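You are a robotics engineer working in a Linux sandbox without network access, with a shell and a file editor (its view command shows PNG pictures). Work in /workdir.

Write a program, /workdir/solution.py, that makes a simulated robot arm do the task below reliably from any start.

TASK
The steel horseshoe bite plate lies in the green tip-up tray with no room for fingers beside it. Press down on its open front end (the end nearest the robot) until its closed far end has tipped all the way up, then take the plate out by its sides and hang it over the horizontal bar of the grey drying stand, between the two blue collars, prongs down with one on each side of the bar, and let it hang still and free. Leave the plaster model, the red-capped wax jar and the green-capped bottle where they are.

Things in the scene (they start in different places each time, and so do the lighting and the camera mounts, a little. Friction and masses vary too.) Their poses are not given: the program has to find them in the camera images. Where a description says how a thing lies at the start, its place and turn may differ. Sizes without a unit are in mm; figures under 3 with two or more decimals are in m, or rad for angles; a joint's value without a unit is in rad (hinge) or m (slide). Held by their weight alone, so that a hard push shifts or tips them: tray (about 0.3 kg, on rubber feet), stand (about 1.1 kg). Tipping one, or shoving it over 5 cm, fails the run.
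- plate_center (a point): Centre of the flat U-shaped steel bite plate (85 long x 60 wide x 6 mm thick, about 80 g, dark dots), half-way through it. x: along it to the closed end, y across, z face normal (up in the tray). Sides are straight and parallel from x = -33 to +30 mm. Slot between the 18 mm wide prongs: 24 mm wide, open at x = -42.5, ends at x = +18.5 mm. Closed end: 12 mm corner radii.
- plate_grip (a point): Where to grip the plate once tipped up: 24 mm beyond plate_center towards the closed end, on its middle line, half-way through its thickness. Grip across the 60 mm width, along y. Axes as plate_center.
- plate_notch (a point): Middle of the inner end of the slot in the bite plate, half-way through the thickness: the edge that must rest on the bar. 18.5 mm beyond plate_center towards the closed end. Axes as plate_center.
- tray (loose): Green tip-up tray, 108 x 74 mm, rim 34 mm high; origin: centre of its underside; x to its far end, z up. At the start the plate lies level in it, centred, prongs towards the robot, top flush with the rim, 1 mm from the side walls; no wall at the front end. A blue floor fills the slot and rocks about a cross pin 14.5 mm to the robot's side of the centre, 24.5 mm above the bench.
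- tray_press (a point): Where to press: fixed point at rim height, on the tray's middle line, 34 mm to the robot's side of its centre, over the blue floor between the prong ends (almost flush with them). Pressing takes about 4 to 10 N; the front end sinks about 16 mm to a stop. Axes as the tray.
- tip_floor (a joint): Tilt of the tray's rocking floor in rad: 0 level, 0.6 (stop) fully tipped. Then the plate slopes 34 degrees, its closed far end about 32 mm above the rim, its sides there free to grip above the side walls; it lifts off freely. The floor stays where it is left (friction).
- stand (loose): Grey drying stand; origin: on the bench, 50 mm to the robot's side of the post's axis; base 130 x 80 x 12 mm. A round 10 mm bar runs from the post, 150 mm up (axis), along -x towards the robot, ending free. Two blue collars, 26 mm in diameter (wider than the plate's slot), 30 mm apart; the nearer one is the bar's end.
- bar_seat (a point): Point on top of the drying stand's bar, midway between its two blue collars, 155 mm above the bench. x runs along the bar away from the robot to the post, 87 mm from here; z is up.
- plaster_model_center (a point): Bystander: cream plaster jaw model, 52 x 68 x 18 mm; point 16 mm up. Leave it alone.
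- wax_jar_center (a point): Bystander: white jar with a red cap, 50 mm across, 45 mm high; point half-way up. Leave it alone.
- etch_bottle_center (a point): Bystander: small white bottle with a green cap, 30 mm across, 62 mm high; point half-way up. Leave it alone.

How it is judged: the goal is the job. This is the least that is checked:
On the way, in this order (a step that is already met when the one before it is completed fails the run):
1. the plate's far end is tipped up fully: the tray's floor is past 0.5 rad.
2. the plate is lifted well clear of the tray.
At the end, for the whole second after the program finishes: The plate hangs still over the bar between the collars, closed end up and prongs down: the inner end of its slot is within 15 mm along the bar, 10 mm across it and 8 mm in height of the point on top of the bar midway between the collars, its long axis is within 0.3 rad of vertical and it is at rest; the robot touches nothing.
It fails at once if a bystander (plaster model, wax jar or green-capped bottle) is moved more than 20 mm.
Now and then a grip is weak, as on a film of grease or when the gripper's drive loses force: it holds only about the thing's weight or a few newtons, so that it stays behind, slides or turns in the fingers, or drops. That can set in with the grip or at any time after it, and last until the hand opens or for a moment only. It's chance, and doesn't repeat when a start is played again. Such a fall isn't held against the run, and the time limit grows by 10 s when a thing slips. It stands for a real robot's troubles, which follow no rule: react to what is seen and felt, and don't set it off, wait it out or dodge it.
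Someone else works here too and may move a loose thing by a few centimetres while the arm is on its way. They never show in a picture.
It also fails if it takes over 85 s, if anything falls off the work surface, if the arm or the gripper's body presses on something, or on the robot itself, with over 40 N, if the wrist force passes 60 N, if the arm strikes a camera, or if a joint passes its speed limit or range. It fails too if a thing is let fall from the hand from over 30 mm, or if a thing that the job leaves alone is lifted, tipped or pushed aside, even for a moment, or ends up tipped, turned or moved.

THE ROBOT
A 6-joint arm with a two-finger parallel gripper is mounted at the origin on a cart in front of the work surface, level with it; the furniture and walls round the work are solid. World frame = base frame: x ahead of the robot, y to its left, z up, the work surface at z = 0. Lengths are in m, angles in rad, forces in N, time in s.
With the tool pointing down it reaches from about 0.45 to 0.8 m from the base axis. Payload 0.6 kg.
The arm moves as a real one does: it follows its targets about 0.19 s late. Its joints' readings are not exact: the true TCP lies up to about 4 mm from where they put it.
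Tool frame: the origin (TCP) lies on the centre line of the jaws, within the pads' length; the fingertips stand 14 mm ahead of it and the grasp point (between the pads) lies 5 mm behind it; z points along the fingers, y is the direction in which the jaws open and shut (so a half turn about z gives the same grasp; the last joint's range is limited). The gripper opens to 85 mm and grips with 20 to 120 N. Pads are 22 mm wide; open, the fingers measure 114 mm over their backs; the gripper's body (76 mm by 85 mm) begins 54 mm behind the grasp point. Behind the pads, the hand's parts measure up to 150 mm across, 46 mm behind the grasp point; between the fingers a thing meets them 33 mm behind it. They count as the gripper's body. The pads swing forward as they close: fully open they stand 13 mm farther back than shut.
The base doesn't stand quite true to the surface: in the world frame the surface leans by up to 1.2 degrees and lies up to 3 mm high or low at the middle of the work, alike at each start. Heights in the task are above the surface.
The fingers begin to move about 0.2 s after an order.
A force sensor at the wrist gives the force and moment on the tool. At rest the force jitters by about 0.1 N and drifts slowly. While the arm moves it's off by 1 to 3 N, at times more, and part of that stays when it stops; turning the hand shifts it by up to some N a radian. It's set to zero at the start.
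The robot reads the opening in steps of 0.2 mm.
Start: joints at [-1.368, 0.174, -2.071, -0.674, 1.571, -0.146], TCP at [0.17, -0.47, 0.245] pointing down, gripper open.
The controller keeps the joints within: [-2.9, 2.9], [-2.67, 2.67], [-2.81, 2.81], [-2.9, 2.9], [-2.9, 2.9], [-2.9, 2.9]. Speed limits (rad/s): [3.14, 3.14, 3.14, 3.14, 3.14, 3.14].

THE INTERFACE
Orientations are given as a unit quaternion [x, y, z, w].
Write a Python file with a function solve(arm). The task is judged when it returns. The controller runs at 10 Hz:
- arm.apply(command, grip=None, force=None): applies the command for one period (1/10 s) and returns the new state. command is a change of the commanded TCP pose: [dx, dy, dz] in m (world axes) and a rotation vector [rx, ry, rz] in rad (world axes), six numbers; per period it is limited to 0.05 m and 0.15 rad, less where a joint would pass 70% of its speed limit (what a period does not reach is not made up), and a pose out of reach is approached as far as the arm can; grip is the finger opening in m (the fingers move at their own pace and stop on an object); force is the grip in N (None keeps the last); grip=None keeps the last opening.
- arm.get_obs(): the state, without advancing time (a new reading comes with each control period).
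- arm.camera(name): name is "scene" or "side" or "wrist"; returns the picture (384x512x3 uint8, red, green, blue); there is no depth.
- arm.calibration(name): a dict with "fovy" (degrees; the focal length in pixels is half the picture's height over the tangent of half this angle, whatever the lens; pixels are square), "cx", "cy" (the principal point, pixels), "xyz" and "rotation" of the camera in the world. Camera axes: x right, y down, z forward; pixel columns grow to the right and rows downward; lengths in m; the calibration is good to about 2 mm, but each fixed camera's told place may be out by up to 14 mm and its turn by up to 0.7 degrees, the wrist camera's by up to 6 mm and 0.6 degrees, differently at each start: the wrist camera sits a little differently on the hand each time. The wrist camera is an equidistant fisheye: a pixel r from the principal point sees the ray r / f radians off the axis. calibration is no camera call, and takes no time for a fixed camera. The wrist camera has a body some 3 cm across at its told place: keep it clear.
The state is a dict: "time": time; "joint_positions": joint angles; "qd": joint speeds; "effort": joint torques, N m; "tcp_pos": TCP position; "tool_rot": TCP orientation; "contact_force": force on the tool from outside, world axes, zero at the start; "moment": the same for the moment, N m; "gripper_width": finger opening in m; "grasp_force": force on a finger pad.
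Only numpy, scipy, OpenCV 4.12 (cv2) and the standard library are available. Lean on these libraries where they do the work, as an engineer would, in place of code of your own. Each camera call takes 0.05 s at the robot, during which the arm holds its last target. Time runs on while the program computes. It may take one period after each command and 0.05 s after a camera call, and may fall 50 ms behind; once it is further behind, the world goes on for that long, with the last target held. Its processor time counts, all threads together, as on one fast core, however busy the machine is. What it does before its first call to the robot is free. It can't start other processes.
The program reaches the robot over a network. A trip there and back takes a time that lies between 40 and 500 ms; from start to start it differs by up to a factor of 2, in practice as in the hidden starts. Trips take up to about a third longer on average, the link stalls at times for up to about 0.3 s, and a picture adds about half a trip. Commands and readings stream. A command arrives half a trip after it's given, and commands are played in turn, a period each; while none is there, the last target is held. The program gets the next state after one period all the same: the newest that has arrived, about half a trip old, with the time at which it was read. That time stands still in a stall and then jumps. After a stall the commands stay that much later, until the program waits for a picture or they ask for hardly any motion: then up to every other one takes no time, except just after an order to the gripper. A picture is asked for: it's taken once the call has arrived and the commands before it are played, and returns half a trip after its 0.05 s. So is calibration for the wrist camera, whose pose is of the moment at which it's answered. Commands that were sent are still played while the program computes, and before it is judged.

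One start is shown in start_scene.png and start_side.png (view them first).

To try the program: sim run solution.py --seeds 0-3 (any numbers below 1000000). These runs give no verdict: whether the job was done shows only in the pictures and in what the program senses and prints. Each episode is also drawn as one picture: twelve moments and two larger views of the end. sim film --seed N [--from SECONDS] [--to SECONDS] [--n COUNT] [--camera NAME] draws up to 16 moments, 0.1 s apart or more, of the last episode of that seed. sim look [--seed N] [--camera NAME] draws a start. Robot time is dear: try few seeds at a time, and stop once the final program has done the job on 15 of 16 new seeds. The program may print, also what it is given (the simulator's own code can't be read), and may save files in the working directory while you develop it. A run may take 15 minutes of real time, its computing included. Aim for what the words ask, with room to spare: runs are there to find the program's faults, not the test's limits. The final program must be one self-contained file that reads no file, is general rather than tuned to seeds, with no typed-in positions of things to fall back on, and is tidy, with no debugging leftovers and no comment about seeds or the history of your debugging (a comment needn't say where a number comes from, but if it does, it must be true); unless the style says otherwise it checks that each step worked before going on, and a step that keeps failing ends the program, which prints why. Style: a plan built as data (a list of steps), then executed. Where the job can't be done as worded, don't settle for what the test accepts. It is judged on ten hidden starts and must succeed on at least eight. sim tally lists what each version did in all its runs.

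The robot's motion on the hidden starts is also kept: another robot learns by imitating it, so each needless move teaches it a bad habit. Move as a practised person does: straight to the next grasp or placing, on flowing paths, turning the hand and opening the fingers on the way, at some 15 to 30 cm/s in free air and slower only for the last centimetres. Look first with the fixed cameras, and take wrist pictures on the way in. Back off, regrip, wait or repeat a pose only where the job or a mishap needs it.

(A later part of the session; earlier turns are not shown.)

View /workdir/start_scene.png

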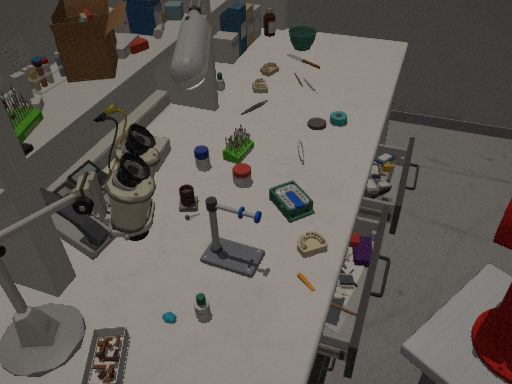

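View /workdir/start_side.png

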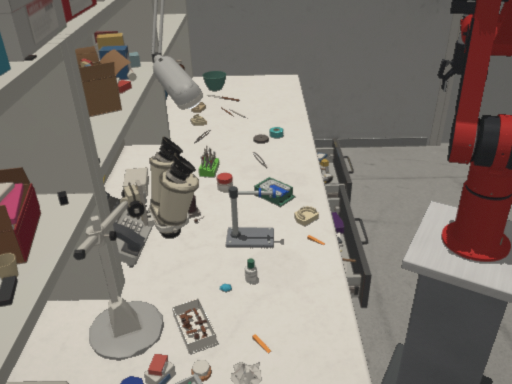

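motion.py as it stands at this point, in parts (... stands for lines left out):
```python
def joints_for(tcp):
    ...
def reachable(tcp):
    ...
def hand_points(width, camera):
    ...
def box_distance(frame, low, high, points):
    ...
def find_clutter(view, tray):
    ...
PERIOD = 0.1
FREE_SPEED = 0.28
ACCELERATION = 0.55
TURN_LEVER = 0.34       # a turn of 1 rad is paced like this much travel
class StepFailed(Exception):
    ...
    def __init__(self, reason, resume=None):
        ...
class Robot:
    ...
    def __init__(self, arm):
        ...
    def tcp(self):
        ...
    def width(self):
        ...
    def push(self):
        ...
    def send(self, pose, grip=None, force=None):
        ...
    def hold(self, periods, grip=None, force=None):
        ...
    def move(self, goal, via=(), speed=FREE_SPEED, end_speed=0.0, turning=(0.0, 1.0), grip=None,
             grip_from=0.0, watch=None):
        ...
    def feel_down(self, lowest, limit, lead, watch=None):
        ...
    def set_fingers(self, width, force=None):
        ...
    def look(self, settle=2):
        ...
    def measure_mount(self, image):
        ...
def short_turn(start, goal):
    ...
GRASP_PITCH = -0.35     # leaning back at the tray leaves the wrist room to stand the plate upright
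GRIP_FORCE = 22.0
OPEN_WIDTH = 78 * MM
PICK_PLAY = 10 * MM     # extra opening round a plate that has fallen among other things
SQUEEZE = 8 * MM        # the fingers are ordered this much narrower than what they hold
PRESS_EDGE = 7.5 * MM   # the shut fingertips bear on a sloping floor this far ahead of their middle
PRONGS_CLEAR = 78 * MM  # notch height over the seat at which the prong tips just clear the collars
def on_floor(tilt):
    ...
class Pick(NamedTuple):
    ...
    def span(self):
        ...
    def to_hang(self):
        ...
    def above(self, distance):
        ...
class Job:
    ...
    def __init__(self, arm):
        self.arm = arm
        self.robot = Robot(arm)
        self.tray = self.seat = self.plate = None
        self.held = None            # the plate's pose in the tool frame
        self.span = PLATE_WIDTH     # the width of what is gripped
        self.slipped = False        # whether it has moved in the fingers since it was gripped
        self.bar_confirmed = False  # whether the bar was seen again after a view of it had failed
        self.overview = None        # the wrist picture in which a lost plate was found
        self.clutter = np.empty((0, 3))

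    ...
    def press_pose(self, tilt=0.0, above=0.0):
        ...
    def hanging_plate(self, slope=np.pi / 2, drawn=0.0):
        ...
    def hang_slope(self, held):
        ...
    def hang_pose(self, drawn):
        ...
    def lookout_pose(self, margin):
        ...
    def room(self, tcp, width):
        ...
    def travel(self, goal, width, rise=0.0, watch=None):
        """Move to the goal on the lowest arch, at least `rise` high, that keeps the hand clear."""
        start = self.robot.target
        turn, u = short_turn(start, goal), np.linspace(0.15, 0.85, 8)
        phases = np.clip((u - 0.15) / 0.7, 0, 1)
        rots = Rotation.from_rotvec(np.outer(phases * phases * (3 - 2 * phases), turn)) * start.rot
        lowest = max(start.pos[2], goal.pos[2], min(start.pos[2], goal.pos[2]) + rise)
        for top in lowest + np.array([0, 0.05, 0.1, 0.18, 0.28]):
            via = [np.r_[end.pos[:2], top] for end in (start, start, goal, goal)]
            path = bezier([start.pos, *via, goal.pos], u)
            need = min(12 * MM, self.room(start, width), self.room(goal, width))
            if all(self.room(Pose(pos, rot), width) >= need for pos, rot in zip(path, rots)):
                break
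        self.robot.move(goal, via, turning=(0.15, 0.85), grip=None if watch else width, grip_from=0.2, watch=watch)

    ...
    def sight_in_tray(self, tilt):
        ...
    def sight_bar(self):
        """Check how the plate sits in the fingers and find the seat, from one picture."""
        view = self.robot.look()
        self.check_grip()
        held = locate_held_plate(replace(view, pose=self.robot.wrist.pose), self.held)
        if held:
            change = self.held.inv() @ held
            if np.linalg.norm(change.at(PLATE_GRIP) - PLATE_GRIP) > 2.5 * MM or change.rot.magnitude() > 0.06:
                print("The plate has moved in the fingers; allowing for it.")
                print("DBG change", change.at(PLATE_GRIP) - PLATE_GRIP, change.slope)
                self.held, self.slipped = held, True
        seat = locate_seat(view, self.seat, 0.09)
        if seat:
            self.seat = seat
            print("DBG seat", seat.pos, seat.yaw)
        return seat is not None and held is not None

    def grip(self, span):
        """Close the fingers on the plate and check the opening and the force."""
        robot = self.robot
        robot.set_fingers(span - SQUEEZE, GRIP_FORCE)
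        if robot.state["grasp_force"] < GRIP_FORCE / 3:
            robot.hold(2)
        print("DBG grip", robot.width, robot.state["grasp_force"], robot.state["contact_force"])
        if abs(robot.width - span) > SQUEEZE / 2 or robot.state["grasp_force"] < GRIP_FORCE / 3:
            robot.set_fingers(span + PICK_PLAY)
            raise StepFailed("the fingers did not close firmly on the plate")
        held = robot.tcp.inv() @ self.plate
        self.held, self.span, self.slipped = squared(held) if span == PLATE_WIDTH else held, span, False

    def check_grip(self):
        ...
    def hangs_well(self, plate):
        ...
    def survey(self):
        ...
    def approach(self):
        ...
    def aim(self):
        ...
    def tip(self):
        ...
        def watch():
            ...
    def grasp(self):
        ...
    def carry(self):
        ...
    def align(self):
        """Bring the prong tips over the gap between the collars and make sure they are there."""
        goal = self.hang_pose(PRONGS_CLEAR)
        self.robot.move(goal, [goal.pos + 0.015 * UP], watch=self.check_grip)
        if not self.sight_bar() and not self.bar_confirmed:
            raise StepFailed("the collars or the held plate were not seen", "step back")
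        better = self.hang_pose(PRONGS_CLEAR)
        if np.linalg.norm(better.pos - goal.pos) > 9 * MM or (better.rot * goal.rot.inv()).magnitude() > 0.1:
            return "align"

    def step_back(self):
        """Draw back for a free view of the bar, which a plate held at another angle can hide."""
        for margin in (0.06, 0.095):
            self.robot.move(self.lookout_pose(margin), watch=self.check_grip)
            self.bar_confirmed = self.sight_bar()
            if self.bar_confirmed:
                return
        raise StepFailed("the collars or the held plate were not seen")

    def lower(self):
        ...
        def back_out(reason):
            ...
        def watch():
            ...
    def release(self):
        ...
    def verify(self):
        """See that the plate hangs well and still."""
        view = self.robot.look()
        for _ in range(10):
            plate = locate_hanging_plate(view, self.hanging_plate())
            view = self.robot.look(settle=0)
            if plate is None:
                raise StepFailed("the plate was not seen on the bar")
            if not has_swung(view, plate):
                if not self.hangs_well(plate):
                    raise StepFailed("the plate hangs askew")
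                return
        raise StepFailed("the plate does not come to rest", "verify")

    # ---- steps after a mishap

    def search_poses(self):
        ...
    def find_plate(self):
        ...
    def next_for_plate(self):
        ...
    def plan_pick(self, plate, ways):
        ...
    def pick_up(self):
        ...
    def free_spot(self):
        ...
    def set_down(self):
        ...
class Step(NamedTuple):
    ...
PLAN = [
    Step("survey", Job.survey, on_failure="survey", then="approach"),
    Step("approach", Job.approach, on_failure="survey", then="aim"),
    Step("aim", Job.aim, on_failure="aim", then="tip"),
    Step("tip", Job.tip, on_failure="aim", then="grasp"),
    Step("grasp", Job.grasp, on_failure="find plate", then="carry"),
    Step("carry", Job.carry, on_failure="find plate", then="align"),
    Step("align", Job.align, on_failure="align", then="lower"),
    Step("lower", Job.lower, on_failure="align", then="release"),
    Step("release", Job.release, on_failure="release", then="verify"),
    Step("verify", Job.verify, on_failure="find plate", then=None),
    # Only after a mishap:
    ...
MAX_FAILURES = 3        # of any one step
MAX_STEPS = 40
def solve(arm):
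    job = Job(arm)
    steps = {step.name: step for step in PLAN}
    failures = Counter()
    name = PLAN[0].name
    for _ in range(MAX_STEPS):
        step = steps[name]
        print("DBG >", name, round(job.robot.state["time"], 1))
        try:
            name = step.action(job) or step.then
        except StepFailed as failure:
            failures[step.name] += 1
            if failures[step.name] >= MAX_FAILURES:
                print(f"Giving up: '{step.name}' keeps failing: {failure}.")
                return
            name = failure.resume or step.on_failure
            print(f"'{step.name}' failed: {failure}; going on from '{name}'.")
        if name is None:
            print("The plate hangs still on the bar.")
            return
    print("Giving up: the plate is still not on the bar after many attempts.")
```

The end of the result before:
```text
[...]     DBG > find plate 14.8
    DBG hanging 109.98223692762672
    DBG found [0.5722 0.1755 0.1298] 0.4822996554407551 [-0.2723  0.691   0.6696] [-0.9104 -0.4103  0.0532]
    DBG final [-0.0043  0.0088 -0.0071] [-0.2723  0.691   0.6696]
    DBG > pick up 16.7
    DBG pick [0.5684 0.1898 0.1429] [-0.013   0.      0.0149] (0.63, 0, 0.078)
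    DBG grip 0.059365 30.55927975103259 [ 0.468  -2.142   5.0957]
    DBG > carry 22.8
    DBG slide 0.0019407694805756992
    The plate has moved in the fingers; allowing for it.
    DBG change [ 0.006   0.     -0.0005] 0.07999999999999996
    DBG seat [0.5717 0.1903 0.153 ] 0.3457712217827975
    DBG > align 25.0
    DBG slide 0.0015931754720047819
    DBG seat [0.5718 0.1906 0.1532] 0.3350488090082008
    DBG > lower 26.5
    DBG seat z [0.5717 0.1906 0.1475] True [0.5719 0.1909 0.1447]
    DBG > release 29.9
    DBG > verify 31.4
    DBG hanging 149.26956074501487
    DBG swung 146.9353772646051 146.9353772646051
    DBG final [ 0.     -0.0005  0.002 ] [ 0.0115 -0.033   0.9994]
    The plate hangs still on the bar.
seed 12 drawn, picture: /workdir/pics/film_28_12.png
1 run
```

```bash
cd /workdir; python3 - <<'E'
s=open('motion.py').read()
def rep(a,b):
    global s
    assert s.count(a)==1,a
    s=s.replace(a,b)
rep('''        if held:
            change = self.held.inv() @ held
            if np.linalg.norm(change.at(PLATE_GRIP) - PLATE_GRIP) > 2.5 * MM or change.rot.magnitude() > 0.06:
                print("The plate has moved in the fingers; allowing for it.")
                print("DBG change", change.at(PLATE_GRIP) - PLATE_GRIP, change.slope)
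                self.held, self.slipped = held, True
        seat = locate_seat(view, self.seat, 0.09)
        if seat:
            self.seat = seat
            print("DBG seat", seat.pos, seat.yaw)
        return seat is not None and held is not None
''','''        if held is None:
            self.hold_in_doubt = True
        else:
            change = self.held.inv() @ held
            if np.linalg.norm(change.at(PLATE_GRIP) - PLATE_GRIP) > 2.5 * MM or change.rot.magnitude() > 0.06:
                print("The plate has moved in the fingers; allowing for it.")
                print("DBG change", change.at(PLATE_GRIP) - PLATE_GRIP, change.slope)
                self.held, self.hold_in_doubt = held, True
        seat = locate_seat(view, self.seat, 0.09)
        print("DBG seat", seat and (seat.pos, seat.yaw))
        self.seat = seat or self.seat
        return seat is not None
''')
rep("        self.slipped = False        # whether it has moved in the fingers since it was gripped","        self.hold_in_doubt = False  # whether it may have moved in the fingers since it was gripped")
rep('''        self.held, self.span, self.slipped = squared(held) if span == PLATE_WIDTH else held, span, False''','''        self.held = squared(held) if span == PLATE_WIDTH else held
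        self.span, self.hold_in_doubt = span, False''')
s=s.replace("self.slipped","self.hold_in_doubt").replace("the collars or the held plate were not seen","the collars were not seen")
rep('"""Check how the plate sits in the fingers and find the seat, from one picture."""','"""From one picture, check how the plate sits in the fingers and find the seat; tell whether it was."""')
rep('''                    raise StepFailed("the plate hangs askew")
                return
''','''                    raise StepFailed("the plate hangs askew")
                along, across, _ = self.seat.inv().at(plate.at(PLATE_NOTCH)) / MM
                print(f"The plate hangs still: {along:.0f} mm along and {across:.0f} mm across the bar "
                      f"from the seat, {np.arccos(min(plate.axis(0)[2], 1)):.2f} rad from upright.")
                return
''')
rep('''            print("The plate hangs still on the bar.")
''','')
rep('''        self.robot.move(goal, via, turning''','''        self.robot.move(goal, via, turning''')
open('motion.py','w').write(s)
E
cat > build.sh <<'E'
cd /workdir; cat percep.py motion.py | grep -v '"DBG' > solution.py
E
bash build.sh; python3 -m pyflakes solution.py 2>&1 | head; awk 'length>120{print FILENAME":"FNR}' solution.py; wc -l solution.py; sed -n '/^# -* reach and room/,$p' solution.py | head -420
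```

```bash
cd /workdir; sed -n '/^# -* reach and room/,$p' solution.py | tail -n +421
```

```text
solution.py:943:9: local variable 'felt' is assigned to but never used
solution.py:1153
1228 solution.py
# ---------------------------------------------------------------- reach and room

def joints_for(tcp):
    """Joints 2 to 6 for a TCP pose and the place (out, up) of joint 4, or None if out of reach."""
    shoulder, upper, fore, link, offset, hand = 0.2916, 0.3564, 0.2867, 0.2091, 0.0724, 0.2185
    wrist = tcp.at([0, 0, -hand])
    base = heading(np.arctan2(wrist[1], wrist[0]) - np.arcsin(min(offset / np.hypot(*wrist[:2]), 1))).inv()
    wrist, ahead = base.apply(wrist), base.apply(tcp.axis(2))
    lean, swing = np.arctan2(-ahead[2], ahead[0]), np.arcsin(ahead[1])
    out, up = wrist[0] - link * np.sin(lean), wrist[2] - link * np.cos(lean)
    fold = (out ** 2 + (up - shoulder) ** 2 - upper ** 2 - fore ** 2) / (2 * upper * fore)
    if abs(fold) > 0.97:
        return None
    elbow = np.arccos(fold)
    q2 = np.arctan2(out, up - shoulder) - np.arctan2(fore * np.sin(elbow), upper + fore * fold)
    spin = (Rotation.from_euler("YZ", [lean, swing]).inv() * base * tcp.rot).apply([1, 0, 0])
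    return np.array([q2, -elbow, lean - q2 - elbow, np.pi / 2 + swing, np.arctan2(-spin[1], spin[2])]), out, up


def reachable(tcp):
    """Whether the arm takes the pose with its joints in range and its wrist clear of base and bench."""
    solution = joints_for(tcp)
    if solution is None:
        return False
    joints, out, up = solution
    return np.all(np.abs(joints) < [2.5, 2.7, 2.75, 2.6, 2.75]) and out > 0.15 and up > 0.12


def hand_points(width, camera):
    """Points over the hand and the wrist camera, in the tool frame."""
    half, tip = width / 2 / MM, fingertip_z(width) / MM
    sections = [(11, half, half + 7, tip), (11, half, half + 13, tip - 6), (11, half, half + 14, tip - 22),
                (14, half, half + 20, tip - 38), (19, 0, half, -38), (19, half, min(half + 40, 75), -51),
                (38, 0, 43, -59), (19, 43, 66, -75), (38, 0, 43, -85), (40, 0, 43, -115),
                (45, 0, 45, -145), (45, 0, 45, -175), (45, 0, 45, -205)]
    points = [(x, side * y, z) for depth, inner, outer, z in sections for side in (1, -1)
              for x in (-depth, 0, depth) for y in np.linspace(inner, outer, 3)]
    return np.vstack([np.array(points) * MM, camera + 22 * MM * np.vstack([np.eye(3), -np.eye(3)])])


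def box_distance(frame, low, high, points):
    """Distance of the points from a box, given in mm in the frame; negative inside."""
    local = frame.inv().at(points)
    beyond = np.maximum(np.multiply(low, MM) - local, local - np.multiply(high, MM))
    return np.linalg.norm(np.maximum(beyond, 0), axis=-1) + np.minimum(beyond.max(-1), 0)


def find_clutter(view, tray):
    """Tops (x, y, z) of the coloured things on the bench: red cap, green cap, and low ones like plaster."""
    hue, saturation, value = cv2.split(cv2.cvtColor(view.image, cv2.COLOR_RGB2HSV))
    coloured = (saturation > np.median(saturation[value > 100]) + 28) & (value > 60)
    tops = []
    for mask, height in (((hue < 7) | (hue > 172), 45), ((hue > 35) & (hue < 95), 62), ((hue > 8) & (hue < 32), 18)):
        pixels = np.argwhere(cv2.erode((mask & coloured).astype(np.uint8), np.ones((3, 3))))[::9, ::-1]
        if len(pixels):
            points = view.on_level(pixels, tray.pos[2] + height * MM)
            if height > 50:
                below = view.on_level(pixels, tray.pos[2] + 20 * MM)
                points = points[box_distance(tray, (-54, -37, 0), (54, 37, 34), below) > 25 * MM]
            tops.append(points)
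    return np.vstack([np.empty((0, 3)), *tops])


# ---------------------------------------------------------------- robot

PERIOD = 0.1
FREE_SPEED = 0.28
ACCELERATION = 0.55
TURN_LEVER = 0.34       # a turn of 1 rad is paced like this much travel


class StepFailed(Exception):
    """A step did not work; `resume` names the step to go on from, if not its usual one."""

    def __init__(self, reason, resume=None):
        super().__init__(reason)
        self.resume = resume


class Robot:
    """Smooth moves and posed wrist pictures on top of the arm's interface."""

    def __init__(self, arm):
        self.arm = arm
        self.state = arm.get_obs()
        self.target = self.tcp
        told = View.of(arm.camera("wrist"), arm.calibration("wrist"), fisheye=True)
        self.wrist = replace(told, pose=self.tcp.inv() @ told.pose)
        self.pad_views = [(self.wrist, self.width)]
        self.mount_measured = False

    @property
    def tcp(self):
        return Pose(np.array(self.state["tcp_pos"]), Rotation.from_quat(self.state["tool_rot"]))

    @property
    def width(self):
        return self.state["gripper_width"]

    @property
    def push(self):
        """Upward force on the tool."""
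        return self.state["contact_force"][2]

    def send(self, pose, grip=None, force=None):
        turn = (pose.rot * self.target.rot.inv()).as_rotvec()
        self.state = self.arm.apply(np.r_[pose.pos - self.target.pos, turn], grip=grip, force=force)
        self.target = pose

    def hold(self, periods, grip=None, force=None):
        for _ in range(periods):
            self.send(self.target, grip, force)

    def move(self, goal, via=(), speed=FREE_SPEED, end_speed=0.0, turning=(0.0, 1.0), grip=None,
             grip_from=0.0, watch=None):
        """Follow the Bezier curve through `via` to the goal, turning over a part of the way."""
        start = self.target
        u = np.linspace(0, 1, 200)
        path = bezier([start.pos, *via, goal.pos], u)
        phase = np.clip((u - turning[0]) / (turning[1] - turning[0]), 0, 1)
        phase = phase * phase * (3 - 2 * phase)
        turn = short_turn(start, goal)
        steps = np.hypot(np.linalg.norm(np.diff(path, axis=0), axis=1),
                         np.diff(phase) * np.linalg.norm(turn) * TURN_LEVER) + 1e-9
        run = np.cumsum(steps) - steps / 2
        pace = np.minimum(speed, np.sqrt(2 * ACCELERATION * np.minimum(
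            run, 0.7 * (steps.sum() - run) + end_speed ** 2 / (2 * ACCELERATION))))
        clock = np.r_[0, np.cumsum(steps / pace)]
        for t in np.linspace(0, clock[-1], int(np.ceil(clock[-1] / PERIOD)) + 1)[1:]:
            pos = np.array([np.interp(t, clock, path[:, axis]) for axis in range(3)])
            rot = Rotation.from_rotvec(np.interp(t, clock, phase) * turn) * start.rot
            self.send(Pose(pos, rot), grip if np.interp(t, clock, u) >= grip_from else None)
            if watch:
                watch()

    def feel_down(self, lowest, limit, lead, watch=None):
        """Creep down, no farther than `lowest`, until the upward force reaches `limit`; tell whether it did.

        The target stays within about `lead` of the arm, which bounds the force however late it is felt.
        """
        waited = 0
        while self.push < limit:
            left = self.target.pos[2] - lowest
            waited += left < 0.01 * MM
            if waited > 6:
                return False
            slack = self.target.pos[2] - (self.tcp.pos[2] - lead)
            self.send(self.target.shifted(-UP * np.clip(min(max(slack, 0.15 * MM), left), 0, 1.5 * MM)))
            if watch:
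                watch()
        return True

    def set_fingers(self, width, force=None):
        """Order an opening and wait until the fingers have stopped."""
        first, since = self.width, self.state["time"]
        for _ in range(25):
            before, stamp = self.width, self.state["time"]
            self.hold(1, width, force)
            stopped = abs(self.width - before) < 0.5 * MM and self.state["time"] > stamp + 0.05
            if stopped and (abs(self.width - first) > 3 * MM or self.state["time"] > since + 1.4):
                return

    def look(self, settle=2):
        """A wrist picture, posed in the world, once the arm has caught up with its target."""
        self.hold(settle)
        image = self.arm.camera("wrist")
        self.state = self.arm.get_obs()
        self.target = self.tcp
        if not self.mount_measured:
            self.measure_mount(image)
        return replace(self.wrist, image=image, pose=self.tcp @ self.wrist.pose)

    def measure_mount(self, image):
        """Fit the wrist camera's place on the hand to the pads, open at the start and shut now."""
        self.pad_views.append((replace(self.wrist, image=image), self.width))
        mount, agreed = fit_mount(self.pad_views)
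        if agreed < 0.45:
            raise StepFailed("the finger pads were not recognised in the wrist picture")
        self.wrist, self.mount_measured = replace(self.wrist, pose=mount), True


def short_turn(start, goal):
    """Rotation vector from one pose to the other, the way round that keeps the last joint in range."""
    turn = (goal.rot * start.rot.inv()).as_rotvec()
    angle, ends = np.linalg.norm(turn), [joints_for(start), joints_for(goal)]
    if angle > 1 and all(ends) and abs(ends[0][0][-1] - ends[1][0][-1]) > np.pi:
        return turn * (1 - 2 * np.pi / angle)
    return turn


# ---------------------------------------------------------------- the job

GRASP_PITCH = -0.35     # leaning back at the tray leaves the wrist room to stand the plate upright
GRIP_FORCE = 22.0
OPEN_WIDTH = 78 * MM
PICK_PLAY = 10 * MM     # extra opening round a plate that has fallen among other things
SQUEEZE = 8 * MM        # the fingers are ordered this much narrower than what they hold
PRESS_EDGE = 7.5 * MM   # the shut fingertips bear on a sloping floor this far ahead of their middle
PRONGS_CLEAR = 78 * MM  # notch height over the seat at which the prong tips just clear the collars


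def on_floor(tilt):
    """The plate's pose in the tray when the floor is tilted."""
    return Pose(TRAY_PIN, heading(0, tilt)) @ Pose(PLATE_IN_TRAY - TRAY_PIN, heading(0))


class Pick(NamedTuple):
    """A grasp of a stray plate, across its whole width or across one prong."""
    tcp: Pose
    plate: Pose
    slant: float
    across: float
    opening: float

    @property
    def span(self):
        return PRONG_WIDTH if self.across else PLATE_WIDTH

    @property
    def to_hang(self):
        return abs(self.slant) < np.pi / 2

    def above(self, distance):
        """The hand drawn back upwards, in the plane between its fingers."""
        up = UP - self.tcp.axis(1) * self.tcp.axis(1)[2]
        return self.tcp.shifted(distance * up / np.linalg.norm(up))


class Job:
    """What is known about the scene, and the steps of the plan."""

    def __init__(self, arm):
        self.arm = arm
        self.robot = Robot(arm)
        self.tray = self.seat = self.plate = None
        self.held = None            # the plate's pose in the tool frame
        self.span = PLATE_WIDTH     # the width of what is gripped
        self.hold_in_doubt = False  # whether it may have moved in the fingers since it was gripped
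        self.bar_confirmed = False  # whether the bar was seen again after a view of it had failed
        self.overview = None        # the wrist picture in which a lost plate was found
        self.clutter = np.empty((0, 3))

    # ---- poses

    def press_pose(self, tilt=0.0, above=0.0):
        """Shut fingertips on the press point of the floor at a tilt, or above it."""
        point = self.tray.at(TRAY_PIN + heading(0, tilt).apply(TRAY_PRESS - TRAY_PIN))
        rot = hand_rot(self.tray.yaw, 0.0)
        return Pose(point + above * UP - rot.apply([PRESS_EDGE, 0, fingertip_z(0)]), rot)

    def hanging_plate(self, slope=np.pi / 2, drawn=0.0):
        """The plate with its notch on the seat, or drawn off the bar along its length."""
        rot = heading(self.seat.yaw, slope)
        return Pose(self.seat.pos + rot.apply([drawn, 0, 0] - PLATE_NOTCH), rot)

    def hang_slope(self, held):
        """The most upright slope at which the arm can put the plate on the bar, or None."""
        for slope in np.pi / 2 + np.array([0, -0.06, 0.06, -0.12, 0.12, -0.18, 0.18, -0.24, -0.3]):
            poses = [self.hanging_plate(slope, drawn) @ held.inv() for drawn in (0, PRONGS_CLEAR)]
            if all(map(reachable, poses)) and self.room(poses[0], PLATE_WIDTH) > 3 * MM:
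                return slope
        return None

    def hang_pose(self, drawn):
        slope = self.hang_slope(self.held)
        if slope is None:
            raise StepFailed("the bar is out of reach with the plate held like this", "set down")
        return self.hanging_plate(slope, drawn) @ self.held.inv()

    def lookout_pose(self, margin):
        """A pose short of the bar from which the held plate hides nothing within `margin` of the seat."""
        over = self.hang_pose(PRONGS_CLEAR)
        across = np.clip(self.seat.inv().at(self.robot.target.pos)[1], -0.02, 0.02)
        pose = Pose(over.pos + self.seat.rot.apply([0, across, 0.025]),
                    Rotation.from_rotvec(0.3 * self.seat.axis(1)) * over.rot)
        local = self.seat.inv() @ pose
        eye, ends = local.at(self.robot.wrist.pose.pos), (local @ self.held).at([[42.5 * MM, 0, 0], [-42.5 * MM, 0, 0]])
        hidden = eye[0] + (ends[:, 0] - eye[0]) * eye[2] / (eye[2] - ends[:, 2])
        for back in np.linspace(np.clip(hidden.max() + margin, 0, 0.1), 0, 6):
            if reachable(pose.shifted(-back * self.seat.axis(0))):
                break
        return pose.shifted(-back * self.seat.axis(0))

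    def room(self, tcp, width):
        """Least distance from the hand to the tray, the stand and the other things on the bench."""
        points = tcp.at(hand_points(width, self.robot.wrist.pose.pos))
        boxes = [(self.tray, (-54, -37, -20), (54, 37, 34)), (self.seat, (-28, -40, -175), (102, 40, -143)),
                 (self.seat, (75, -13, -175), (99, 13, 14)), (self.seat, (-23, -13, -18), (21, 13, 8)),
                 (self.seat, (0, -5, -10), (87, 5, 0))]
        room = min(box_distance(*box, points).min() for box in boxes)
        if len(self.clutter):
            apart, nearest = cKDTree(self.clutter[:, :2]).query(points[:, :2])
            room = min(room, np.maximum(apart - 4 * MM, points[:, 2] - self.clutter[nearest, 2] - 2 * MM).min())
        return room

    def travel(self, goal, width, rise=0.0, watch=None):
        """Move to the goal on the lowest arch, at least `rise` high, that keeps the hand clear."""
        start = self.robot.target
        turn, u = short_turn(start, goal), np.linspace(0.15, 0.85, 8)
        phases = np.clip((u - 0.15) / 0.7, 0, 1)
        rots = Rotation.from_rotvec(np.outer(phases * phases * (3 - 2 * phases), turn)) * start.rot
        lowest = max(start.pos[2], goal.pos[2], min(start.pos[2], goal.pos[2]) + rise)
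        for top in lowest + np.array([0, 0.05, 0.1, 0.18, 0.28]):
            via = [np.r_[end.pos[:2], top] for end in (start, start, goal, goal)]
            path = bezier([start.pos, *via, goal.pos], u)
            need = min(12 * MM, self.room(start, width), self.room(goal, width))
            if all(self.room(Pose(pos, rot), width) >= need for pos, rot in zip(path, rots)):
                break
        self.robot.move(goal, via, turning=(0.15, 0.85), grip=None if watch else width, grip_from=0.2, watch=watch)

    # ---- looking

    def sight_in_tray(self, tilt):
        """Find the plate on the tray's floor, expected at a tilt, and with it the tray."""
        view = self.robot.look()
        for expected in (tilt, FULL_TILT - tilt):
            plate = locate_plate(view, self.tray @ on_floor(expected), 0.1)
            if plate:
                rot = heading(plate.yaw)
                self.plate, self.tray = plate, Pose(plate.pos - rot.apply(on_floor(plate.slope).pos), rot)
                return
        raise StepFailed("the plate was not seen in the tray")

    def sight_bar(self):
        """From one picture, check how the plate sits in the fingers and find the seat; tell whether it was."""
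        view = self.robot.look()
        self.check_grip()
        held = locate_held_plate(replace(view, pose=self.robot.wrist.pose), self.held)
        if held is None:
            self.hold_in_doubt = True
        else:
            change = self.held.inv() @ held
            if np.linalg.norm(change.at(PLATE_GRIP) - PLATE_GRIP) > 2.5 * MM or change.rot.magnitude() > 0.06:
                print("The plate has moved in the fingers; allowing for it.")
                self.held, self.hold_in_doubt = held, True
        seat = locate_seat(view, self.seat, 0.09)
        self.seat = seat or self.seat
        return seat is not None

    def grip(self, span):
        """Close the fingers on the plate and check the opening and the force."""
        robot = self.robot
        robot.set_fingers(span - SQUEEZE, GRIP_FORCE)
        if robot.state["grasp_force"] < GRIP_FORCE / 3:
            robot.hold(2)
        if abs(robot.width - span) > SQUEEZE / 2 or robot.state["grasp_force"] < GRIP_FORCE / 3:
            robot.set_fingers(span + PICK_PLAY)
            raise StepFailed("the fingers did not close firmly on the plate")
        held = robot.tcp.inv() @ self.plate
        self.held = squared(held) if span == PLATE_WIDTH else held
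        self.span, self.hold_in_doubt = span, False

    def check_grip(self):
        if self.robot.width < self.span - SQUEEZE / 2:
            self.plate, self.held = self.robot.tcp @ self.held, None
            self.robot.send(self.robot.target.shifted(0.012 * UP), OPEN_WIDTH)
            raise StepFailed("the plate slipped out of the fingers", "find plate")

    def hangs_well(self, plate):
        notch = self.seat.inv().at(plate.at(PLATE_NOTCH))
        return np.all(np.abs(notch) < np.array([13, 6, 6]) * MM) and plate.axis(0)[2] > np.cos(0.22)

    # ---- steps

    def survey(self):
        """Find the tray and the stand in the scene camera, and in the side camera if in doubt."""
        trays, seats = [], []
        for name in ("scene", "side"):
            view = View.of(self.arm.camera(name), self.arm.calibration(name))
            trays.append(spot_tray(view))
            seats.append(spot_seat(view))
            (tray, tray_score), (seat, seat_score) = (max(found, key=lambda f: f[1]) for found in (trays, seats))
            if min(tray_score, seat_score) > 0.7:
                break
        if min(tray_score, seat_score) < 0.4:
            raise StepFailed("the tray or the stand was not seen by the fixed cameras")
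        self.tray, self.seat = tray, seat

    def approach(self):
        """Swing over the tray, shutting the fingers on the way, and find the plate."""
        robot, goal = self.robot, self.press_pose(above=0.10)
        start = robot.target.pos
        middle = (start + goal.pos) / 2
        middle[:2] *= max(1, (0.45 + 0.2 * np.linalg.norm(goal.pos - start)) / np.linalg.norm(middle[:2]))
        middle[2] = max(start[2], goal.pos[2])
        robot.move(goal, [middle], grip=0.0)
        self.sight_in_tray(0.0)

    def aim(self):
        """Come down to just above the press point and make sure the tray is still under it."""
        goal = self.press_pose(above=0.022)
        self.robot.move(goal, [goal.pos + 0.03 * UP], grip=0.0)
        self.sight_in_tray(0.0)
        if np.linalg.norm(self.press_pose(above=0.022).pos - goal.pos) > 12 * MM:
            raise StepFailed("the tray has been moved")

    def tip(self):
        """Press the front end down to its stop, then rise, open the fingers and check the slope."""
        robot = self.robot
        rest = robot.push

        def watch():
            if robot.push - rest > 22:
                robot.move(self.press_pose(above=0.03))
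                raise StepFailed("the fingertips met something hard above the stop")

        robot.move(self.press_pose(above=2 * MM), [self.press_pose(above=10 * MM).pos], speed=0.08, end_speed=0.025)
        robot.move(self.press_pose(FULL_TILT, above=2 * MM), speed=0.025, end_speed=0.025, watch=watch)
        felt = robot.feel_down(self.press_pose(FULL_TILT).pos[2] - 9 * MM, rest + 13, 3.3 * MM)
        goal = self.press_pose(above=0.04).shifted(self.tray.axis(0) * 0.01)
        robot.move(goal, [robot.target.pos + 0.04 * UP], grip=OPEN_WIDTH, grip_from=0.25)
        self.sight_in_tray(FULL_TILT)
        if self.plate.slope < FULL_TILT - 0.07:
            raise StepFailed(f"the plate has tipped only {self.plate.slope:.2f} rad")

    def grasp(self):
        """Take the tipped-up plate by its sides, the fingertips just above the tray's walls."""
        rot = hand_rot(self.plate.yaw, GRASP_PITCH)
        goal = Pose(self.plate.at(PLATE_GRIP) + rot.apply([0, 0, 2.5 * MM]), rot)
        self.robot.move(goal, [goal.pos + 0.025 * UP], speed=0.2, turning=(0, 0.9))
```

```text
        self.grip(PLATE_WIDTH)

    def carry(self):
        """Lift the plate out and bring it, turning upright, to where the camera sees both collars."""
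        robot = self.robot
        here, goal = robot.target.pos, self.lookout_pose(0.06)
        robot.move(goal, [here + 0.08 * UP, np.r_[here[:2], max(goal.pos[2], here[2])]], turning=(0.2, 1.0),
                   watch=self.check_grip)
        self.bar_confirmed = False
        self.sight_bar()

    def align(self):
        """Bring the prong tips over the gap between the collars and make sure they are there."""
        goal = self.hang_pose(PRONGS_CLEAR)
        self.robot.move(goal, [goal.pos + 0.015 * UP], watch=self.check_grip)
        if not self.sight_bar() and not self.bar_confirmed:
            raise StepFailed("the collars were not seen", "step back")
        better = self.hang_pose(PRONGS_CLEAR)
        if np.linalg.norm(better.pos - goal.pos) > 9 * MM or (better.rot * goal.rot.inv()).magnitude() > 0.1:
            return "align"

    def step_back(self):
        """Draw back for a free view of the bar, which a plate held at another angle can hide."""
        for margin in (0.06, 0.095):
            self.robot.move(self.lookout_pose(margin), watch=self.check_grip)
            self.bar_confirmed = self.sight_bar()
            if self.bar_confirmed:
                return
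        raise StepFailed("the collars were not seen")

    def lower(self):
        """Lower the plate over the bar until its notch is felt to rest on it."""
        robot = self.robot
        rest = robot.push
        doubt = 9 * MM if self.hold_in_doubt else 0.0
        entry, near, home = (self.hang_pose(drawn) for drawn in (PRONGS_CLEAR - 5 * MM, 4 * MM + doubt, 0))

        def back_out(reason):
            robot.move(entry.shifted(0.015 * UP), speed=0.15, watch=self.check_grip)
            self.hold_in_doubt = True
            raise StepFailed(reason)

        def watch():
            self.check_grip()
            if robot.push - rest > 10 and robot.tcp.pos[2] > home.pos[2] + 22 * MM:
                back_out("the plate struck something on its way down")

        robot.move(near, [entry.pos, entry.pos], speed=0.12, end_speed=0.01, turning=(0, 0.4), watch=watch)
        felt = robot.feel_down(home.pos[2] - 8 * MM - doubt, rest + 3, 2.3 * MM, self.check_grip)
        if not felt:
            # A weak grip lets the bar push the plate up between the pads with hardly any force.
            self.sight_bar()
            notch = self.seat.inv().at((robot.tcp @ self.held).at(PLATE_NOTCH))
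            if abs(notch[0]) > 12 * MM or abs(notch[1]) > 5 * MM or notch[2] > 4 * MM:
                back_out("the bar was not felt under the notch")

    def release(self):
        """Let go and draw the hand back and up."""
        robot = self.robot
        robot.set_fingers(OPEN_WIDTH)
        if robot.width < PLATE_WIDTH + 10 * MM:
            raise StepFailed("the fingers did not open")
        self.plate, self.held = self.hanging_plate(), None
        back = robot.target.at([0, 0, -0.07]) - robot.target.pos
        robot.move(robot.target.shifted(np.r_[np.clip(0.035 / (np.hypot(*back[:2]) + 1e-9), 0, 1) * back[:2], 0.06]))

    def verify(self):
        """See that the plate hangs well and still."""
        view = self.robot.look()
        for _ in range(10):
            plate = locate_hanging_plate(view, self.hanging_plate())
            view = self.robot.look(settle=0)
            if plate is None:
                raise StepFailed("the plate was not seen on the bar")
            if not has_swung(view, plate):
                if not self.hangs_well(plate):
                    raise StepFailed("the plate hangs askew")
                along, across, _ = self.seat.inv().at(plate.at(PLATE_NOTCH)) / MM
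                print(f"The plate hangs still: {along:.0f} mm along and {across:.0f} mm across the bar "
                      f"from the seat, {np.arccos(min(plate.axis(0)[2], 1)):.2f} rad from upright.")
                return
        raise StepFailed("the plate does not come to rest", "verify")

    # ---- steps after a mishap

    def search_poses(self):
        """Where to look for a lost plate: over the place where it was lost, then round about."""
        lost = self.plate.pos
        on_bar = self.seat.at([0.055, 0, 0])
        places = [on_bar if np.linalg.norm((lost - self.seat.pos)[:2]) < 0.025 else lost,
                  (self.tray.pos + self.seat.pos) / 2, self.seat.at([0, 0.09, 0]), self.tray.at([0.06, -0.06, 0])]
        for index, place in enumerate(places):
            yaw = self.tray.yaw if np.linalg.norm((place - self.tray.pos)[:2]) < 0.08 else self.seat.yaw
            high = Pose(np.r_[place[:2], self.seat.pos[2] + 0.07] + heading(yaw).apply([-0.03, 0, 0]), hand_rot(yaw, 0))
            low = high.shifted(-0.1 * UP)
            if index == 0 and min(self.room(low, OPEN_WIDTH), self.room(high, OPEN_WIDTH)) > 0.03:
                yield low
            if reachable(high):
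                yield high

    def find_plate(self):
        """Look for the plate and choose how to go on."""
        for pose in self.search_poses():
            self.travel(pose, OPEN_WIDTH)
            view = self.robot.look()
            self.seat = locate_seat(view, self.seat, 0.06) or self.seat
            level = Pose(np.r_[pose.pos[:2], self.tray.pos[2] + 0.01], heading(0))
            plate = (locate_plate(view, self.tray @ on_floor(FULL_TILT), 0.06) or locate_plate(view, level, 0.3)
                     or locate_plate(view, self.hanging_plate(), 0.09)
                     or locate_hanging_plate(view, self.hanging_plate()))
            if plate:
                self.plate, self.overview, self.clutter = plate, view, find_clutter(view, self.tray)
                return self.next_for_plate()
        raise StepFailed("the plate was not found")

    def next_for_plate(self):
        if self.hangs_well(self.plate):
            return "verify"
        bedded = (self.tray @ on_floor(self.plate.slope)).inv() @ self.plate
        if np.linalg.norm(bedded.pos) < 5 * MM and bedded.rot.magnitude() < 0.1:
            return "grasp" if self.plate.slope > FULL_TILT - 0.07 else "aim"
        return "pick up"

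    def plan_pick(self, plate, ways):
        """The first free and reachable grasp of a stray plate, or None.

        A way is a slant (the angle from the fingers to the prongs' direction, negative with the hand
        turned round) and the grasp's distance from the plate's middle line.  An upright hand only
        serves to move the plate.
        """
        upright = abs(plate.axis(2)[2]) < 0.35
        if plate.axis(2) @ (-self.seat.axis(0) if upright else UP) < 0:
            plate = plate.flipped()
        feet = plate.at(np.array([(x, y, -3) for x in (-40, 40) for y in (-25, 25)]) * MM)[:, 2]
        bench = min(feet.mean() if np.ptp(feet) < 7 * MM else feet.min(), self.tray.pos[2] + 6 * MM)
        side = plate.at(np.mgrid[-33:30.1:1.5, 0:1, -2.5:2.6:1].reshape(3, -1).T * MM)
        for slant, across in ways:
            to_hang, span = abs(slant) < np.pi / 2, PRONG_WIDTH if across else PLATE_WIDTH
            rot = plate.rot * hand_rot(0 if slant > 0 else np.pi, abs(slant) - np.pi / 2)
            tip, hand = fingertip_z(span), hand_points(span, self.robot.wrist.pose.pos)
            for along in np.array((22, 16) if to_hang else (0, -12, -24) if across else (5, 18, -10, -22)) * MM:
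                for depth in np.arange(12, -7, -1) * MM:
                    tcp = Pose(plate.at([along, across, 0]) + rot.apply([0, 0, depth - tip]), rot)
                    if tcp.at(hand)[:, 2].min() < bench + 0.7 * MM:
                        continue
                    x, _, z = tcp.inv().at(side).T
                    if np.sum((np.abs(x) < 11 * MM) & (z < tip)) < 9 or not reachable(tcp):
                        break
                    for play in (18 * MM, PICK_PLAY) if span == PLATE_WIDTH else (PICK_PLAY,):
                        pick = Pick(tcp, plate, slant, across, span + play)
                        if (all(self.room(pick.above(rise), pick.opening) > MM for rise in (0, 0.03, 0.06, 0.1))
                                and (not to_hang or self.hang_slope(tcp.inv() @ plate))):
                            return pick
        return None

    def pick_up(self):
        """Grasp the plate where it has come to lie: for hanging if that can be done, else to move it."""
        robot = self.robot
        ways = [(slant, 0) for slant in (0.63, 0.8, 0.96)]
        ways += [(slant, across) for across in (0, PRONG_MIDDLE, -PRONG_MIDDLE) for slant in (np.pi / 2, -np.pi / 2)]
        on_bar = self.plate.pos[2] > self.seat.pos[2] - 0.06
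        pick = self.plan_pick(self.plate, ways[:3] if on_bar else ways)
        if pick is None:
            raise StepFailed("the plate lies where the fingers can't get at it")
        self.travel(pick.above(0.045), pick.opening)
        view = robot.look()
        seat = self.seat
        closer = locate_plate(view, pick.plate, 0.05)
        if closer:
            better = self.plan_pick(closer, [(pick.slant, pick.across), (pick.slant, -pick.across)])
            if better is None or np.linalg.norm(better.tcp.pos - pick.tcp.pos) > 0.015:
                raise StepFailed("the plate is not where it was")
            pick = better
        elif on_bar:
            self.seat = locate_seat(view, seat, 0.06) or seat
            if np.linalg.norm((self.seat.pos - seat.pos)[:2]) > 6 * MM:
                raise StepFailed("the stand has been moved")
        self.plate, rest, depth = pick.plate, robot.push, pick.tcp.pos[2]
        robot.move(pick.tcp.shifted(5 * MM * UP), [pick.above(0.035).pos, pick.above(0.015).pos],
                   speed=0.08, end_speed=0.01, grip=pick.opening)
        if robot.feel_down(depth, rest + 5, 3 * MM) and robot.tcp.pos[2] > depth + 3 * MM:
            raise StepFailed("the fingers met something beside the plate")
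        self.grip(pick.span)
        if on_bar:
            off_bar = pick.plate.axis(0) * PRONGS_CLEAR
            robot.move(robot.target.shifted(off_bar + 0.03 * UP), [robot.target.pos + off_bar], speed=0.15,
                       watch=self.check_grip)
        return "carry" if pick.to_hang else "set down"

    def free_spot(self):
        """A pose on bare bench from which the plate can be picked up for hanging, or None."""
        view = self.overview or self.robot.look()
        grey = smooth(view.image.min(2))
        bare = np.pad((grey > 0.8 * np.percentile(grey, 70)).astype(np.float32)[1:-1, 1:-1], 1)
        disc = np.mgrid[-60:61:12, -48:49:12, 0:1].reshape(3, -1).T * MM
        spots = []
        for reach in np.arange(0.48, 0.62, 0.025):
            for bearing in np.arctan2(self.tray.pos[1], self.tray.pos[0]) + np.arange(-0.5, 0.9, 0.05):
                spot = Pose(heading(bearing).apply([reach, 0, self.tray.pos[2] + PLATE_THICKNESS / 2]), heading(bearing))
                share = sample(bare, view.project(spot.at(disc))).mean()
                if share > 0.8:
                    spots.append((np.linalg.norm(spot.pos - self.robot.target.pos) - 2 * share, spot))
        for _, spot in sorted(spots, key=lambda entry: entry[0]):
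            poses = [spot @ self.held.inv(), spot @ Pose(PLATE_GRIP + [0, 0, 0.012], hand_rot(0, -0.6))]
            if all(reachable(pose) and self.room(pose, OPEN_WIDTH) > 0.02 for pose in poses):
                return spot
        return None

    def set_down(self):
        """Lay the plate on bare bench, prongs towards the robot, to take it anew."""
        robot = self.robot
        if self.held.axis(2)[2] > 0:
            self.held = self.held.flipped()
        spot = self.free_spot()
        if spot is None:
            raise StepFailed("there is no free spot to lay the plate down")
        goal = spot @ self.held.inv()
        self.travel(goal.shifted(0.008 * UP), self.span, rise=0.09, watch=self.check_grip)
        robot.hold(4)
        if not robot.feel_down(goal.pos[2] - 0.012, robot.push + 3, 2 * MM, self.check_grip):
            raise StepFailed("the bench was not felt under the plate")
        self.plate, self.held = robot.tcp @ self.held, None
        robot.set_fingers(self.span + PICK_PLAY)
        robot.move(robot.target.shifted(0.02 * UP), end_speed=0.1)


class Step(NamedTuple):
    """An action and the step to go on from if it fails.  An action may return the step to follow."""
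    name: str
    action: Callable
    on_failure: str
    then: str | None


PLAN = [
    Step("survey", Job.survey, on_failure="survey", then="approach"),
    Step("approach", Job.approach, on_failure="survey", then="aim"),
    Step("aim", Job.aim, on_failure="aim", then="tip"),
    Step("tip", Job.tip, on_failure="aim", then="grasp"),
    Step("grasp", Job.grasp, on_failure="find plate", then="carry"),
    Step("carry", Job.carry, on_failure="find plate", then="align"),
    Step("align", Job.align, on_failure="align", then="lower"),
    Step("lower", Job.lower, on_failure="align", then="release"),
    Step("release", Job.release, on_failure="release", then="verify"),
    Step("verify", Job.verify, on_failure="find plate", then=None),
    # Only after a mishap:
    Step("step back", Job.step_back, on_failure="step back", then="align"),
    Step("find plate", Job.find_plate, on_failure="find plate", then="pick up"),
    Step("pick up", Job.pick_up, on_failure="find plate", then="carry"),
    Step("set down", Job.set_down, on_failure="set down", then="find plate"),
]
MAX_FAILURES = 3        # of any one step
MAX_STEPS = 40


def solve(arm):
    job = Job(arm)
    steps = {step.name: step for step in PLAN}
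    failures = Counter()
    name = PLAN[0].name
    for _ in range(MAX_STEPS):
        step = steps[name]
        try:
            name = step.action(job) or step.then
        except StepFailed as failure:
            failures[step.name] += 1
            if failures[step.name] >= MAX_FAILURES:
                print(f"Giving up: '{step.name}' keeps failing: {failure}.")
                return
            name = failure.resume or step.on_failure
            print(f"'{step.name}' failed: {failure}; going on from '{name}'.")
        if name is None:
            return
    print("Giving up: the plate is still not on the bar after many attempts.")
```

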